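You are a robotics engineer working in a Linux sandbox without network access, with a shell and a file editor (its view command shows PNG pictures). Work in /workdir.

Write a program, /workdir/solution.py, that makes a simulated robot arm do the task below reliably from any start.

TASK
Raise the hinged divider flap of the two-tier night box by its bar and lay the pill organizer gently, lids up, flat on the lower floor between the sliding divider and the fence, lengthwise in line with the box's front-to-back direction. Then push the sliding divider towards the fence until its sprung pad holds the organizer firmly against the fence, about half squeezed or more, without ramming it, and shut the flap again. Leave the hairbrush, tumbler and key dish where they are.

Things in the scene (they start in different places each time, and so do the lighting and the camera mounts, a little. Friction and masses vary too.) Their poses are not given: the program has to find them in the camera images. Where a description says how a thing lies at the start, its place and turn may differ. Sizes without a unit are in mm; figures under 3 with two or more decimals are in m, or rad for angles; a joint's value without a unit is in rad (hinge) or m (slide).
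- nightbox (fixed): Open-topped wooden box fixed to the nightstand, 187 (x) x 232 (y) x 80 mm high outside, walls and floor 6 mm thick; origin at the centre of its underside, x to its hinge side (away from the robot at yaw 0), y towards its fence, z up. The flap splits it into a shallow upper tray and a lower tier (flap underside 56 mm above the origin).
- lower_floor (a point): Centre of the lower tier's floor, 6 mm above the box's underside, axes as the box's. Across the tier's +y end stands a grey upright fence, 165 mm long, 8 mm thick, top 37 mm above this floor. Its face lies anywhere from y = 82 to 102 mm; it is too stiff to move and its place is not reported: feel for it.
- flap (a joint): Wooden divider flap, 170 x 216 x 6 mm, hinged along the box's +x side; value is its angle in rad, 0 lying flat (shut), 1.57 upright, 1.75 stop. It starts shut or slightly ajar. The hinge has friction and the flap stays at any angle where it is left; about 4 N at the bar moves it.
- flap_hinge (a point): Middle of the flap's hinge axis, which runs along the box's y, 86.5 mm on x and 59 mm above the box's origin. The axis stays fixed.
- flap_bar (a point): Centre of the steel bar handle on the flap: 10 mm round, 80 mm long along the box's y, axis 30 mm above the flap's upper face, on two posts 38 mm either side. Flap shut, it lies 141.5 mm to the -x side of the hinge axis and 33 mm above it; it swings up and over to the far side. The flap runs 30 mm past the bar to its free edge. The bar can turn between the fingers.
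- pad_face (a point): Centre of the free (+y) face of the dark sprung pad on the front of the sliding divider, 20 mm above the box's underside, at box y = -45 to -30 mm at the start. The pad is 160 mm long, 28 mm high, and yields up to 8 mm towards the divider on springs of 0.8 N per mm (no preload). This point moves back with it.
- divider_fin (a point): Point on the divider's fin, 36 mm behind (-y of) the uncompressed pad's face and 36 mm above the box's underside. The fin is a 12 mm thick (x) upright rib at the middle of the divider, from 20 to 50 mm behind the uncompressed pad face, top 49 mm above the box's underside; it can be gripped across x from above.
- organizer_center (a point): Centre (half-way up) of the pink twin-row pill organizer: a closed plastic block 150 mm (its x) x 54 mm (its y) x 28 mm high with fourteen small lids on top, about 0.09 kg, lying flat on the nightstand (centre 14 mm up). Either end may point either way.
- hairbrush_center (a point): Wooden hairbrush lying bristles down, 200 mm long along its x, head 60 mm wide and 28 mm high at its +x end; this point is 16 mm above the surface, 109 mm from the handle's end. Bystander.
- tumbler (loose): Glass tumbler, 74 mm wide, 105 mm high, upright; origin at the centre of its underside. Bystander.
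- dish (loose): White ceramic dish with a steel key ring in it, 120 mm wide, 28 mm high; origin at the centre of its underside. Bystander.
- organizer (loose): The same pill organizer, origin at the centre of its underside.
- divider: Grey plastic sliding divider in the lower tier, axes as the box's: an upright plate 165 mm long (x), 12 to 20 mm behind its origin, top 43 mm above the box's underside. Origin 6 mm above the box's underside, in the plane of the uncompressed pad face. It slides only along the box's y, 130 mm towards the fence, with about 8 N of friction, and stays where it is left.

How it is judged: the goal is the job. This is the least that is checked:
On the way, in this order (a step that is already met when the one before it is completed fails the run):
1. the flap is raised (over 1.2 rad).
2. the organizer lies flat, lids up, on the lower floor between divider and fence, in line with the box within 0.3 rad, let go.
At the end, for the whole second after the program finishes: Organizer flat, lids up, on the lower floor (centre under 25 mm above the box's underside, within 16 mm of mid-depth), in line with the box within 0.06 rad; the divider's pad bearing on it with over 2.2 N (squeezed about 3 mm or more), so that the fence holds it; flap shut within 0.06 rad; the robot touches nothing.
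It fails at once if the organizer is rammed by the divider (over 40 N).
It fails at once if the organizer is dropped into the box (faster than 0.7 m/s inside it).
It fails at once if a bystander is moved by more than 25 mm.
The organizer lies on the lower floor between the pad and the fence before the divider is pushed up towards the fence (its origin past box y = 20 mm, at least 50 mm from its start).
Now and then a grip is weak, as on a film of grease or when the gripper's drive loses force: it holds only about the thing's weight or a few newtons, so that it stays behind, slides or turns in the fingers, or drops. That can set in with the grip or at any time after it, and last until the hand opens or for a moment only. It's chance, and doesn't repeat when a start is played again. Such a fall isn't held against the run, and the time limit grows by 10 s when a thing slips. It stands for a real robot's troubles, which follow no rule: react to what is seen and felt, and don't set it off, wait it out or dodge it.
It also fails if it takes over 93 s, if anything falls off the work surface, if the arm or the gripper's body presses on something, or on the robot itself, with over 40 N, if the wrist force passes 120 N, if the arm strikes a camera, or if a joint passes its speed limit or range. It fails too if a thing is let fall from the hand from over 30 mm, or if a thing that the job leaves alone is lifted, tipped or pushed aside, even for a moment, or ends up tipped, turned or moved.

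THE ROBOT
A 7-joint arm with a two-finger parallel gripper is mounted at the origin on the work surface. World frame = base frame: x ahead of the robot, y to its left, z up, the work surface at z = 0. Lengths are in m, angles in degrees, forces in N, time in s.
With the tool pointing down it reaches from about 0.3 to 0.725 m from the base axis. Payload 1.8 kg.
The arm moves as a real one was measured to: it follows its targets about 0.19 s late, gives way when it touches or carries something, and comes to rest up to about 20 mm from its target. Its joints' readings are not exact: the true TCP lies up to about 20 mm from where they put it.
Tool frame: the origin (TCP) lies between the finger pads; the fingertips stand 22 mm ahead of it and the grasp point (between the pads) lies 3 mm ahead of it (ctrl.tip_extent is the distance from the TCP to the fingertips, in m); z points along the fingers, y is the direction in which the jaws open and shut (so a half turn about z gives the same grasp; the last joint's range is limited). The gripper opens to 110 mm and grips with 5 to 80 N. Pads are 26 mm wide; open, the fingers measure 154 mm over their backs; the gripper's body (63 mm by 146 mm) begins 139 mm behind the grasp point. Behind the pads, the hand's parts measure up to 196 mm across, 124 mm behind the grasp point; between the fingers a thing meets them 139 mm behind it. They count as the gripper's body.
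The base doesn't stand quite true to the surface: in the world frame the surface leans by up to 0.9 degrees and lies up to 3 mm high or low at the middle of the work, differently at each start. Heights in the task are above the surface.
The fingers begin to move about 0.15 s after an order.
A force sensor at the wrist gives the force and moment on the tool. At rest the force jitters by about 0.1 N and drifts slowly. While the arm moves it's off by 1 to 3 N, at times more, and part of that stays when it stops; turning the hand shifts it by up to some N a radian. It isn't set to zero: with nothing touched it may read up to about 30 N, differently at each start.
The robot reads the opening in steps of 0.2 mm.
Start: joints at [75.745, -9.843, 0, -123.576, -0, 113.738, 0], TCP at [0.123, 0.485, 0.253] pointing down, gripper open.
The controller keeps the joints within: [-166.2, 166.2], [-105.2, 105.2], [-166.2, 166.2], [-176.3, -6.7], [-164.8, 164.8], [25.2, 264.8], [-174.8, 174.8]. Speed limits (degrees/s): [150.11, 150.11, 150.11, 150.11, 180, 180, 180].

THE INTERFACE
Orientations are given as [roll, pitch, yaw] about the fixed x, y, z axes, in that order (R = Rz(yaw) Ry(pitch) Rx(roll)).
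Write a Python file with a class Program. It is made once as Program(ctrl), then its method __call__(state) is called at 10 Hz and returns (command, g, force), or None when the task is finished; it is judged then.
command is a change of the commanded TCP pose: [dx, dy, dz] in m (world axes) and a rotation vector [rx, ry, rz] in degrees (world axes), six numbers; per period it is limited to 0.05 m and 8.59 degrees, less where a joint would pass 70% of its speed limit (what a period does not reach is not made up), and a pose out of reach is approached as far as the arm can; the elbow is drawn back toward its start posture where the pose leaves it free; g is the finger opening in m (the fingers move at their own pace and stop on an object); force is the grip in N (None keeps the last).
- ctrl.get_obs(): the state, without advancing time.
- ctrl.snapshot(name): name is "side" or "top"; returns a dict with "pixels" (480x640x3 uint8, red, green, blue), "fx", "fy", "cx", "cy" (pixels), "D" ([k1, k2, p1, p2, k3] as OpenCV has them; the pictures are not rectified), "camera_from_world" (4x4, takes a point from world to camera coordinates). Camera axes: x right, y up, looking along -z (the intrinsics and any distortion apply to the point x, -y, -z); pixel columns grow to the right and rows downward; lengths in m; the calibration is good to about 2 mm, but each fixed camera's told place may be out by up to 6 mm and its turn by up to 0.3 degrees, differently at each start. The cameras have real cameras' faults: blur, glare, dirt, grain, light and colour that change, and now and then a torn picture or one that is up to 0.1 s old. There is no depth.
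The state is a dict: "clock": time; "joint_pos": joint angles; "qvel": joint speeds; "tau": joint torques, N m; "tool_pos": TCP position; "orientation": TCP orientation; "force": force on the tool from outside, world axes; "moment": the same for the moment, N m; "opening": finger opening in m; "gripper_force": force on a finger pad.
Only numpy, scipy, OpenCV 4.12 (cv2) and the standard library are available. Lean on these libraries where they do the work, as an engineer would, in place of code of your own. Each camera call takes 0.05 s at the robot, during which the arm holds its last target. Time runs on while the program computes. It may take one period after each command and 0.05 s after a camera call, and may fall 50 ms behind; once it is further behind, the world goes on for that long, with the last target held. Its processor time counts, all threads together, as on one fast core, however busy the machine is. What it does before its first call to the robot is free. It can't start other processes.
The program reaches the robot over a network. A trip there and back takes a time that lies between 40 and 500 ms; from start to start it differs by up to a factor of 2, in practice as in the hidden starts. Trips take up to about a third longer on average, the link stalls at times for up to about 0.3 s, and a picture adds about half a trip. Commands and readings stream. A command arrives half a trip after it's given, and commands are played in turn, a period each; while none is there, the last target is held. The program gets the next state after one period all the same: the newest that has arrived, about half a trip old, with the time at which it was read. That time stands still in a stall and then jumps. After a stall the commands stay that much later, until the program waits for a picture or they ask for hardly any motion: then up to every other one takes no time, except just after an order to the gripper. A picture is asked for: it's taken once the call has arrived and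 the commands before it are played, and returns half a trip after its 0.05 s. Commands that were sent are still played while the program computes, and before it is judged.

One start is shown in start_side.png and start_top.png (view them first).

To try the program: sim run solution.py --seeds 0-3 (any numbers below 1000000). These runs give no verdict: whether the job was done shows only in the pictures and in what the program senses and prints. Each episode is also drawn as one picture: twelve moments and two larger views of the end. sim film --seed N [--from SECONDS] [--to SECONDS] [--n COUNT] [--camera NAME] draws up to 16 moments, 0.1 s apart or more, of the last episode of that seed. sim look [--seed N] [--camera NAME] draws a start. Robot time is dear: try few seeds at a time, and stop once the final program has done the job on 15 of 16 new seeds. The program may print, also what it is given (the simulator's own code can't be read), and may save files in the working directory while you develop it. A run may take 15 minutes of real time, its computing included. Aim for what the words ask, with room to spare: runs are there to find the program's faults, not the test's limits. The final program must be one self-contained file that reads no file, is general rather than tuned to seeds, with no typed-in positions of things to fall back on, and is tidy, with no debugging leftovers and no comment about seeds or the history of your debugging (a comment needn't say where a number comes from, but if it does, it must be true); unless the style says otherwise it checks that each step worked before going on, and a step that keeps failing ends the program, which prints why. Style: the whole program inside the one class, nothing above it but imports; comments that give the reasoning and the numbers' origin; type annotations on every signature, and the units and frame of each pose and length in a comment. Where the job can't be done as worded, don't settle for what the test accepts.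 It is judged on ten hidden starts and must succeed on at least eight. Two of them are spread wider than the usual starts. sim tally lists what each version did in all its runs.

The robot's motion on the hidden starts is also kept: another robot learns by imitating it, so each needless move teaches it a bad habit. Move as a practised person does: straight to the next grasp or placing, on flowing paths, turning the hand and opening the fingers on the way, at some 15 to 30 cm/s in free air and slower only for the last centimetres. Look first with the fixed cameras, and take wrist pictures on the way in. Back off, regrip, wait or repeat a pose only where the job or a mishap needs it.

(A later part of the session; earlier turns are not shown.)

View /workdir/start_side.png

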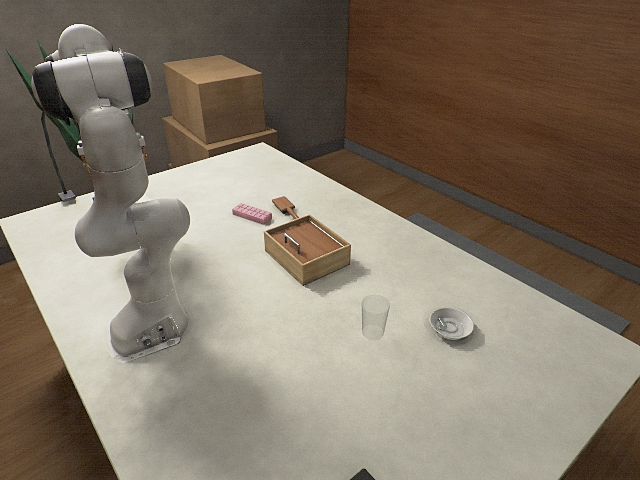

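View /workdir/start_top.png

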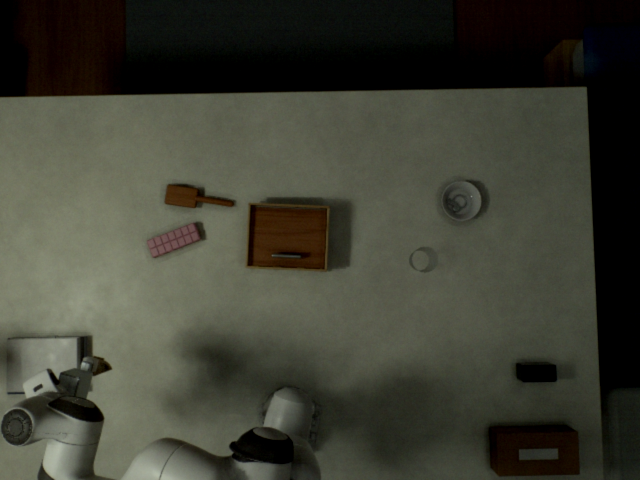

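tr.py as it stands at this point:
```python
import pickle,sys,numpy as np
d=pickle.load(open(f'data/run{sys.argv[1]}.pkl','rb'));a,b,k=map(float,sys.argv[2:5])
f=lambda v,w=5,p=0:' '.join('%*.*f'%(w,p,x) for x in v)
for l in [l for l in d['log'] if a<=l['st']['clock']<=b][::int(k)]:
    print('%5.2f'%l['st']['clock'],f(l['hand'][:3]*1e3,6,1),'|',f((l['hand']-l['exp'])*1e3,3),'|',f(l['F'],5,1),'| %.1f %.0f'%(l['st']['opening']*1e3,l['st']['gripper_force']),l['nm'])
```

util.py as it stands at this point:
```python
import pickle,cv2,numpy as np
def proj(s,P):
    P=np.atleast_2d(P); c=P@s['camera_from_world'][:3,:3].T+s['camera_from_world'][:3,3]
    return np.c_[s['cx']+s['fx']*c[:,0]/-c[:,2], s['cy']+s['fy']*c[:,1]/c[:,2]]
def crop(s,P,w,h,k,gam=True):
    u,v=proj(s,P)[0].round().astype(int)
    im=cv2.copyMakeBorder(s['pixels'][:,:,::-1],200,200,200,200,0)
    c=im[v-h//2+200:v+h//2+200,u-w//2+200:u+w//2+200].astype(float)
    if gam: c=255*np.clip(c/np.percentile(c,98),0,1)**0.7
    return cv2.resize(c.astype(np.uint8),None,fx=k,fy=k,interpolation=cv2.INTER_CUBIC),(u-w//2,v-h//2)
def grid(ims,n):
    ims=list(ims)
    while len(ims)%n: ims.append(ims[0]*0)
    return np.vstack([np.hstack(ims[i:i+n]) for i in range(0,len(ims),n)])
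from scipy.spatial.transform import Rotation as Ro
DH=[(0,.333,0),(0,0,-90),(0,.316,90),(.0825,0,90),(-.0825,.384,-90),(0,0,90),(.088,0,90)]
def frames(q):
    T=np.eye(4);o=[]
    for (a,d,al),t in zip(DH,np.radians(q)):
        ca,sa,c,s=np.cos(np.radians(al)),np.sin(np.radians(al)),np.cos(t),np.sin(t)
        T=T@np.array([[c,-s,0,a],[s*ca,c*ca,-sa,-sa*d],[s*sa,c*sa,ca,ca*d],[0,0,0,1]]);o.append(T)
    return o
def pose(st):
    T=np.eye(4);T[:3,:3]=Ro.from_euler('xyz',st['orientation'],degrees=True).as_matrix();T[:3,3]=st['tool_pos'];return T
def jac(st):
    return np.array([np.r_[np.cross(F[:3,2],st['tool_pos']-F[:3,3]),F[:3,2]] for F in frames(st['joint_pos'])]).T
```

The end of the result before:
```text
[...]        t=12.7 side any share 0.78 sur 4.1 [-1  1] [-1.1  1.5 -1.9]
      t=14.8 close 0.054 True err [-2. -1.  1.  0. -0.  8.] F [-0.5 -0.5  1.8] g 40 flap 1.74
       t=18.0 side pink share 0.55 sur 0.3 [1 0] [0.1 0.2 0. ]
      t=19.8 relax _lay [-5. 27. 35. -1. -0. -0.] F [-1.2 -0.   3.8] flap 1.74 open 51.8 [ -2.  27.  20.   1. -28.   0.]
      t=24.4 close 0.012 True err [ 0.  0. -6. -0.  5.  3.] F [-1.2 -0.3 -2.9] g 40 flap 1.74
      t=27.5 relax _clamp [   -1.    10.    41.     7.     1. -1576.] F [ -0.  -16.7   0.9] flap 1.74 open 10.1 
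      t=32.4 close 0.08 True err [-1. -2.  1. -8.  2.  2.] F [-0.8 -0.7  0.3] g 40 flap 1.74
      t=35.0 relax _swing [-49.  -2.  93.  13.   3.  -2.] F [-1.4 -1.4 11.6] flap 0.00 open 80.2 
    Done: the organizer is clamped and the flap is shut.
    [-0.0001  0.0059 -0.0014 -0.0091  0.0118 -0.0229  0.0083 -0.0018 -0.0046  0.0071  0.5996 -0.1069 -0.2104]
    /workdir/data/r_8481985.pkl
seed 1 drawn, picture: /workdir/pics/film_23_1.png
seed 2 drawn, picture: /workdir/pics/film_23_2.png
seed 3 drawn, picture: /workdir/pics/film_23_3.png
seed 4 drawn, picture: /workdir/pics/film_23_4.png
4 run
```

```bash
cd /workdir; python3 tr.py 1 19 36.5 1 | awk 'NR%2==0 || $1>33.5'; python3 -c "
from util import *
ims=[]
for i in (1,2,3,4):
    d=pickle.load(open(f'data/run{i}.pkl','rb'))
    ims+=[crop(d['pics'][k][1],[*d['x'][10:12],.05],100,90,5)[0] for k in (-5,-4,-1)]
cv2.imwrite('pics/z.png',grid(ims,3))"
```

View /workdir/pics/z.png

```text
19.14   -7.6   26.4   40.9 |  -2  -2  -3  -4   4  -0 |  -0.2  -0.5  -0.0 | 51.8 40 _stow/_lay/_move
19.34   -7.0   26.8   36.6 |  -2  -1  -1  -4   2   0 |  -1.0   0.1   2.9 | 51.8 40 _stow/_lay/_move
19.54   -6.4   27.0   36.5 |   0   0  -0   1  -1  -1 |  -1.2  -0.8   5.4 | 51.8 40 _stow/_lay/_release
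19.74   -6.5   27.0   36.3 |   0   0  -0   1  -1  -1 |  -0.2  -0.4   1.3 | 67.2 0 _clamp/_move
19.94   -6.7   26.3   36.3 |   0  -1  -2   1  -1  -2 |   0.1  -0.4   1.1 | 69.8 0 _clamp/_move
20.14   -5.9   26.5   42.2 |   1  -0 -11   2  -2  -2 |  -0.5   0.4   0.4 | 70.1 0 _clamp/_move
20.34   -2.6   27.4   71.5 |   4   1 -16   3  -0  11 |   0.3  -0.1   0.1 | 70.1 0 _clamp/_move
20.53    1.1   27.3  114.8 |   7   9  -0   7  -8  55 |   1.0   1.7   3.7 | 70.1 0 _clamp/_move
20.74   -0.2   13.1  132.2 |   5   9  10   9 -13  43 |  -0.8  -0.0   1.6 | 44.4 0 _clamp/_move
20.94   -5.2   -5.3  126.2 |  -1   5   2   4  -3  39 |  -0.5   0.0   0.7 | 36.2 0 _clamp/_move
21.14   -6.4  -21.3  122.5 |  -3   4  -2  -2  -1  39 |  -0.2   0.7  -0.1 | 36.0 0 _clamp/_move
21.34   -3.8  -36.3  123.0 |  -2   4  -2  -1  -5  39 |   0.2   0.6   1.3 | 36.0 0 _clamp/_move
21.54   -2.1  -51.2  124.0 |  -1   4  -1   1  -6  36 |  -0.4   0.9   1.1 | 36.0 0 _clamp/_move
21.74   -1.1  -64.4  123.7 |  -1   4   2   1  -5  10 |  -0.2   0.2   2.5 | 36.0 0 _clamp/_move
21.94   -4.0  -78.1  114.7 |  -4   0   1  -4  -0   3 |   0.1  -0.3  -1.1 | 36.0 0 _clamp/_descend/_move
22.14   -6.1  -86.2  106.0 |  -6  -5  -3 -10  -2   3 |   0.2   0.1  -1.2 | 36.0 0 _clamp/_descend/_move
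22.34   -3.6  -85.5   99.7 |  -4  -4   2  -7  -2   7 |  -0.4   0.1   0.4 | 36.0 0 _clamp/_descend/_move
22.54   -0.2  -83.1   83.9 |  -0  -1   2  -4  -2  10 |   0.2   0.3  -0.4 | 36.0 0 _clamp/_descend/_move
22.74    0.2  -81.8   64.3 |   0   0  -1  -4  -2  10 |  -0.0  -0.6  -0.6 | 36.0 0 _clamp/_descend/_move
22.94   -0.8  -81.7   47.7 |  -1   0  -4  -6  -2   9 |   0.1   0.7  -0.2 | 36.0 0 _clamp/_descend/_move
23.14   -1.5  -82.2   40.6 |  -1  -0  -7  -7  -1   7 |  -0.1   0.3  -1.0 | 36.0 0 _clamp/_descend/_move
23.34   -0.7  -82.7   40.7 |  -1  -1  -6  -4   0   6 |  -0.4   0.2  -0.4 | 36.0 0 _clamp/_descend/_move
23.54    0.0  -82.7   40.8 |   0  -1  -5  -1   1   5 |   0.0   0.4  -0.4 | 36.0 0 _clamp/_descend/_move
23.74    0.4  -82.2   40.8 |   0  -0  -5  -0   3   5 |  -0.0  -0.1  -0.1 | 36.0 0 _clamp/_close/_close
23.94   -3.5  -81.7   40.9 |  -4   0  -5 -10   6   6 |   0.4   2.3   0.2 | 10.1 42 _clamp/_close/_close
24.14   -3.2  -81.7   41.2 |  -3   0  -5  -7   8   3 |  -0.4  -0.4  -3.8 | 9.8 40 _clamp/_move
24.34   -3.1  -81.4   41.2 |  -3  -4  -5  -8   5 -15 |  -1.9  -4.5  -4.1 | 10.1 40 _clamp/_move
24.54   -3.2  -81.0   41.3 |  -3 -14  -5  -6 -15 -21 |  -1.0  -8.3  -5.5 | 10.1 40 _clamp/_move
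24.74   -3.2  -76.0   41.3 |  -3 -20  -5  -1 -27 -15 |  -0.5  -8.4  -4.3 | 10.1 40 _clamp/_move
24.94   -3.1  -63.8   41.1 |  -3 -20  -5   1 -25  -6 |  -0.7  -8.1  -3.3 | 10.1 40 _clamp/_move
25.14   -3.1  -52.5   41.0 |  -3 -20  -5   3 -21   0 |  -0.1  -8.5  -1.5 | 10.1 40 _clamp/_move
25.34   -3.1  -42.1   40.9 |  -3 -22  -5   4 -17   3 |  -0.9  -8.4  -1.7 | 10.1 40 _clamp/_move
25.54   -3.0  -32.1   40.8 |  -3 -22  -5   4 -14   5 |  -0.7  -8.8  -2.2 | 10.1 40 _clamp/_move
25.74   -3.0  -25.4   40.8 |  -3 -21  -5   4 -11   6 |  -0.3  -9.0  -1.2 | 10.1 40 _clamp/_move
25.94   -3.0  -20.2   40.7 |  -3 -21  -5   4  -6   5 |  -0.4  -8.8  -0.3 | 10.1 40 _clamp/_move
26.14   -2.9  -13.9   40.6 |  -3 -20  -5   4  -3   4 |  -1.2  -9.5  -0.8 | 10.1 40 _clamp/_move
26.34   -2.9   -9.9   40.6 |  -3 -21  -5   3  -2   1 |  -0.2 -11.7  -0.7 | 10.1 40 _clamp/_move
26.54   -2.9   -7.5   40.6 |  -3 -24  -5   3  -2  -2 |  -1.0 -14.0  -0.7 | 10.1 40 _clamp/_move
26.74   -2.9   -6.0   40.6 |  -0   0  -0   1  -0  -2 |  -1.2 -18.2   0.1 | 10.1 40 _clamp/_release
26.94   -3.1   -6.9   40.6 |  -0  -1  -0   0  -2  -2 |   1.7  -2.4  -1.3 | 10.1 40 _clamp/_release
27.14   -3.0   -6.6   40.6 |  -0  -1  -0   0  -2  -0 |  -0.1  -0.5  -0.1 | 26.9 0 _shut/_travel/_move
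27.34   -2.8   -5.1   40.6 |   0   1  -2   0  -2   2 |   0.1  -0.1  -0.2 | 30.0 0 _shut/_travel/_move
27.54   -2.6   -4.8   46.3 |   0   1 -11  -2  -2   3 |   0.3  -0.4  -1.0 | 30.0 0 _shut/_travel/_move
27.74    1.5   -4.9   76.2 |   4   1 -16  -3  -1  -8 |  -0.8  -0.1  -1.4 | 30.0 0 _shut/_travel/_move
27.94    4.4   -4.5  126.3 |   7   1  -8   2   0 -23 |   0.1  -0.8   0.8 | 30.0 0 _shut/_travel/_move
28.14    2.9   -3.9  171.4 |   6   2  -1   8  -2 -26 |   0.9   0.5   1.1 | 30.5 0 _shut/_travel/_move
28.34    0.5   -3.8  207.2 |   3   2  -3   7  -4 -26 |   1.0  -0.6  -0.2 | 96.0 0 _shut/_travel/_move
28.54    0.2   -4.0  242.6 |   2   2  -3   6  -5 -28 |   0.5  -2.3   0.9 | 105.8 0 _shut/_travel/_move
28.74    6.6   -4.6  272.7 |  -7   1   3   7  -8 -32 |  -1.4  -0.5   1.4 | 106.1 0 _shut/_travel/_move
28.94   29.0   -2.4  284.6 | -13   2   7   6 -12 -28 |  -1.4  -0.3   2.2 | 106.1 0 _shut/_travel/_move
29.14   62.8    2.1  281.0 | -12   5   2   4  -8 -28 |   0.2  -0.6  -0.1 | 106.1 0 _shut/_travel/_move
29.34   97.0    3.9  276.9 | -10   5  -3   3  -4 -26 |  -0.1  -0.8  -0.2 | 106.1 0 _shut/_travel/_move
29.54  134.5   -0.3  268.6 |   7   0 -11   4  -2  40 |  -0.7  -0.1  -0.1 | 106.1 0 _shut/_swing/_swing/_descend/_move
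29.97  134.3   -0.3  266.2 |  -0  -0  -9   4   3   8 |   0.1  -0.1   0.7 | 106.1 0 _shut/_swing/_swing/_descend/_move
30.17  134.5   -0.3  264.5 |  -2  -0   1   5   4  -1 |  -0.7  -0.0   0.6 | 106.1 0 _shut/_swing/_swing/_descend/_move
30.37  138.1   -0.8  253.0 |   1  -1   5   5   2  -4 |   0.7  -0.3   1.1 | 106.1 0 _shut/_swing/_swing/_descend/_move
30.57  139.6   -0.8  233.5 |   3  -1   2   5   2  -5 |   0.5  -0.7   0.3 | 106.1 0 _shut/_swing/_swing/_descend/_move
30.77  139.1   -0.7  214.9 |   2  -1  -1   5   3  -5 |  -1.7   0.3   0.1 | 106.1 0 _shut/_swing/_swing/_descend/_move
30.97  137.4   -0.3  202.3 |   0  -0  -6   5   5  -3 |  -0.1  -0.5  -0.6 | 106.1 0 _shut/_swing/_swing/_descend/_move
31.17  137.4   -0.3  200.0 |   1  -0  -6   5   3  -2 |  -0.5  -0.2   0.3 | 106.1 0 _shut/_swing/_swing/_descend/_move
31.37  138.3   -0.4  200.2 |   1  -0  -5   5   1  -1 |  -0.4  -0.2   0.6 | 106.1 0 _shut/_swing/_swing/_descend/_move
31.57  138.6   -0.1  200.3 |   2  -0  -5   5  -0  -0 |  -0.1  -0.1  -0.1 | 106.1 0 _shut/_swing/_swing/_close/_close
31.77  139.0    0.9  201.8 |   2   1  -4   5  -2   1 |   0.1  -0.1  -0.4 | 105.4 0 _shut/_swing/_swing/_close/_close
31.97  138.7   -3.3  202.7 |   2  -3  -3  -5  -3   5 |   0.6  -1.3  -2.4 | 79.4 40 _shut/_swing/_swing/_move
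32.17  138.7   -3.3  202.8 |   3  -3  -3  -5  -5   5 |   1.6  -1.3  -4.7 | 79.4 40 _shut/_swing/_swing/_move
32.37  132.0   -3.3  205.2 |  10  -3  -4  -5 -12   4 |   2.7  -1.0  -6.6 | 79.4 40 _shut/_swing/_swing/_move
32.57  112.4   -3.4  209.7 |  15  -3  -2  -6  -8   2 |   3.6  -1.0  -6.0 | 79.4 40 _shut/_swing/_swing/_move
32.77   86.9   -3.3  211.5 |  18  -3   1  -6 -10   0 |   3.3   0.3  -3.5 | 79.4 40 _shut/_swing/_swing/_move
32.97   59.5   -3.3  208.4 |  19  -3   5  -6 -15  -1 |   3.3   0.4  -0.2 | 79.7 40 _shut/_swing/_swing/_move
33.17   31.4   -3.2  199.2 |  17  -3   9  -6 -17  -3 |   3.1   0.9   0.7 | 79.7 40 _shut/_swing/_swing/_move
33.37    5.1   -3.1  183.9 |  13  -3  11  -6 -15  -4 |   2.6  -0.1   1.4 | 79.7 40 _shut/_swing/_swing/_move
33.57  -17.5   -3.0  162.7 |  10  -3  12  -6 -11  -5 |   1.8   1.1   1.9 | 79.9 40 _shut/_swing/_swing/_move
33.66  -26.1   -3.0  151.5 |   9  -3  14  -6 -10  -6 |   2.9   0.8   3.0 | 80.2 40 _shut/_swing/_swing/_move
33.77  -34.8   -3.0  137.2 |   6  -3  12  -5  -9  -6 |   4.1  -0.9   0.8 | 80.2 40 _shut/_swing/_swing/_move
33.87  -41.0   -3.0  124.0 |   5  -3  12  -6 -11  -6 |   3.4  -0.7   2.4 | 80.2 40 _shut/_swing/_swing/_move
33.97  -45.6   -3.1  110.7 |   3  -3  10  -6 -12  -6 |   3.4  -1.7   1.7 | 80.2 40 _shut/_swing/_swing/_move
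34.07  -48.4   -3.1   99.3 |   2  -3   6  -6  -9  -5 |   2.9  -1.7   1.7 | 80.2 40 _shut/_swing/_swing/_move
34.16  -49.2   -3.2   92.9 |   0   0   0  -0   0   0 |  -4.4   0.7  26.8 | 80.4 40 _shut/_swing/_swing/_release
34.27  -49.5   -3.2   93.2 |  -0   0   0   0   0   0 |   1.3  -0.3   8.9 | 80.2 40 _shut/_swing/_swing/_release
34.37  -49.3   -3.2   93.4 |  -0  -0   0   0  -0   0 |   0.3  -0.0   4.9 | 80.9 23 _shut/_swing/_swing/_release
34.47  -49.7   -3.1   92.9 |  -0   0   0   1   0   0 |  -0.2  -0.0   0.0 | 101.0 0 _shut/_move
34.57  -49.8   -3.1   92.8 |  -1   0  -0   1   1   0 |   0.0   0.2   0.3 | 105.4 0 _shut/_move
34.67  -49.8   -3.1   92.9 |  -1   0  -2   1   1   0 |  -0.0   0.0   0.1 | 105.8 0 _shut/_move
34.77  -49.2   -3.2   94.0 |   0  -0  -5  -0  -2  -0 |  -0.4  -0.5  -0.9 | 106.1 0 _shut/_move
34.87  -48.1   -3.3   99.2 |   2  -1 -10  -1  -3  -1 |   0.1  -0.4  -2.1 | 106.1 0 _shut/_move
34.96  -47.1   -3.4  109.0 |   3  -1 -14  -1  -2  -2 |  -0.3  -0.5  -1.0 | 106.1 0 _shut/_move
35.07  -46.2   -3.2  127.2 |   4  -2 -13  -1  -1  -2 |   0.6  -0.5  -1.2 | 106.1 0 _shut/_move
35.17  -45.6   -2.8  147.9 |   6  -2  -8  -1  -3  -4 |  -0.0  -1.4   0.2 | 106.1 0 _shut/_move
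35.27  -45.6   -2.3  167.2 |   6  -2  -1  -0  -8  -5 |   0.1  -0.0   0.1 | 106.1 0 _shut/_move
35.37  -46.6   -1.7  180.8 |   5  -1   5  -0 -12  -5 |   0.2   0.9   0.5 | 106.1 0 _shut/_move
35.47  -48.1   -1.3  187.4 |   4  -1   8  -0 -14  -5 |  -0.2   0.4   1.4 | 106.1 0 _shut/_move
35.57  -49.3   -1.1  188.7 |   3  -1   8   0 -12  -5 |  -0.2   0.2   0.3 | 106.1 0 _shut/_move
35.67  -50.4   -0.9  188.4 |   2  -1   6   1  -9  -4 |   0.6   0.2  -0.1 | 106.1 0 _shut/_move
35.77  -51.4   -0.7  188.2 |   1  -1   6   1  -6  -4 |   0.0   0.3   0.4 | 106.1 0 _shut/_move
35.87  -52.7   -0.5  187.8 |  -1  -0   5   2  -2  -2 |  -0.1   0.4   0.4 | 106.1 0
```

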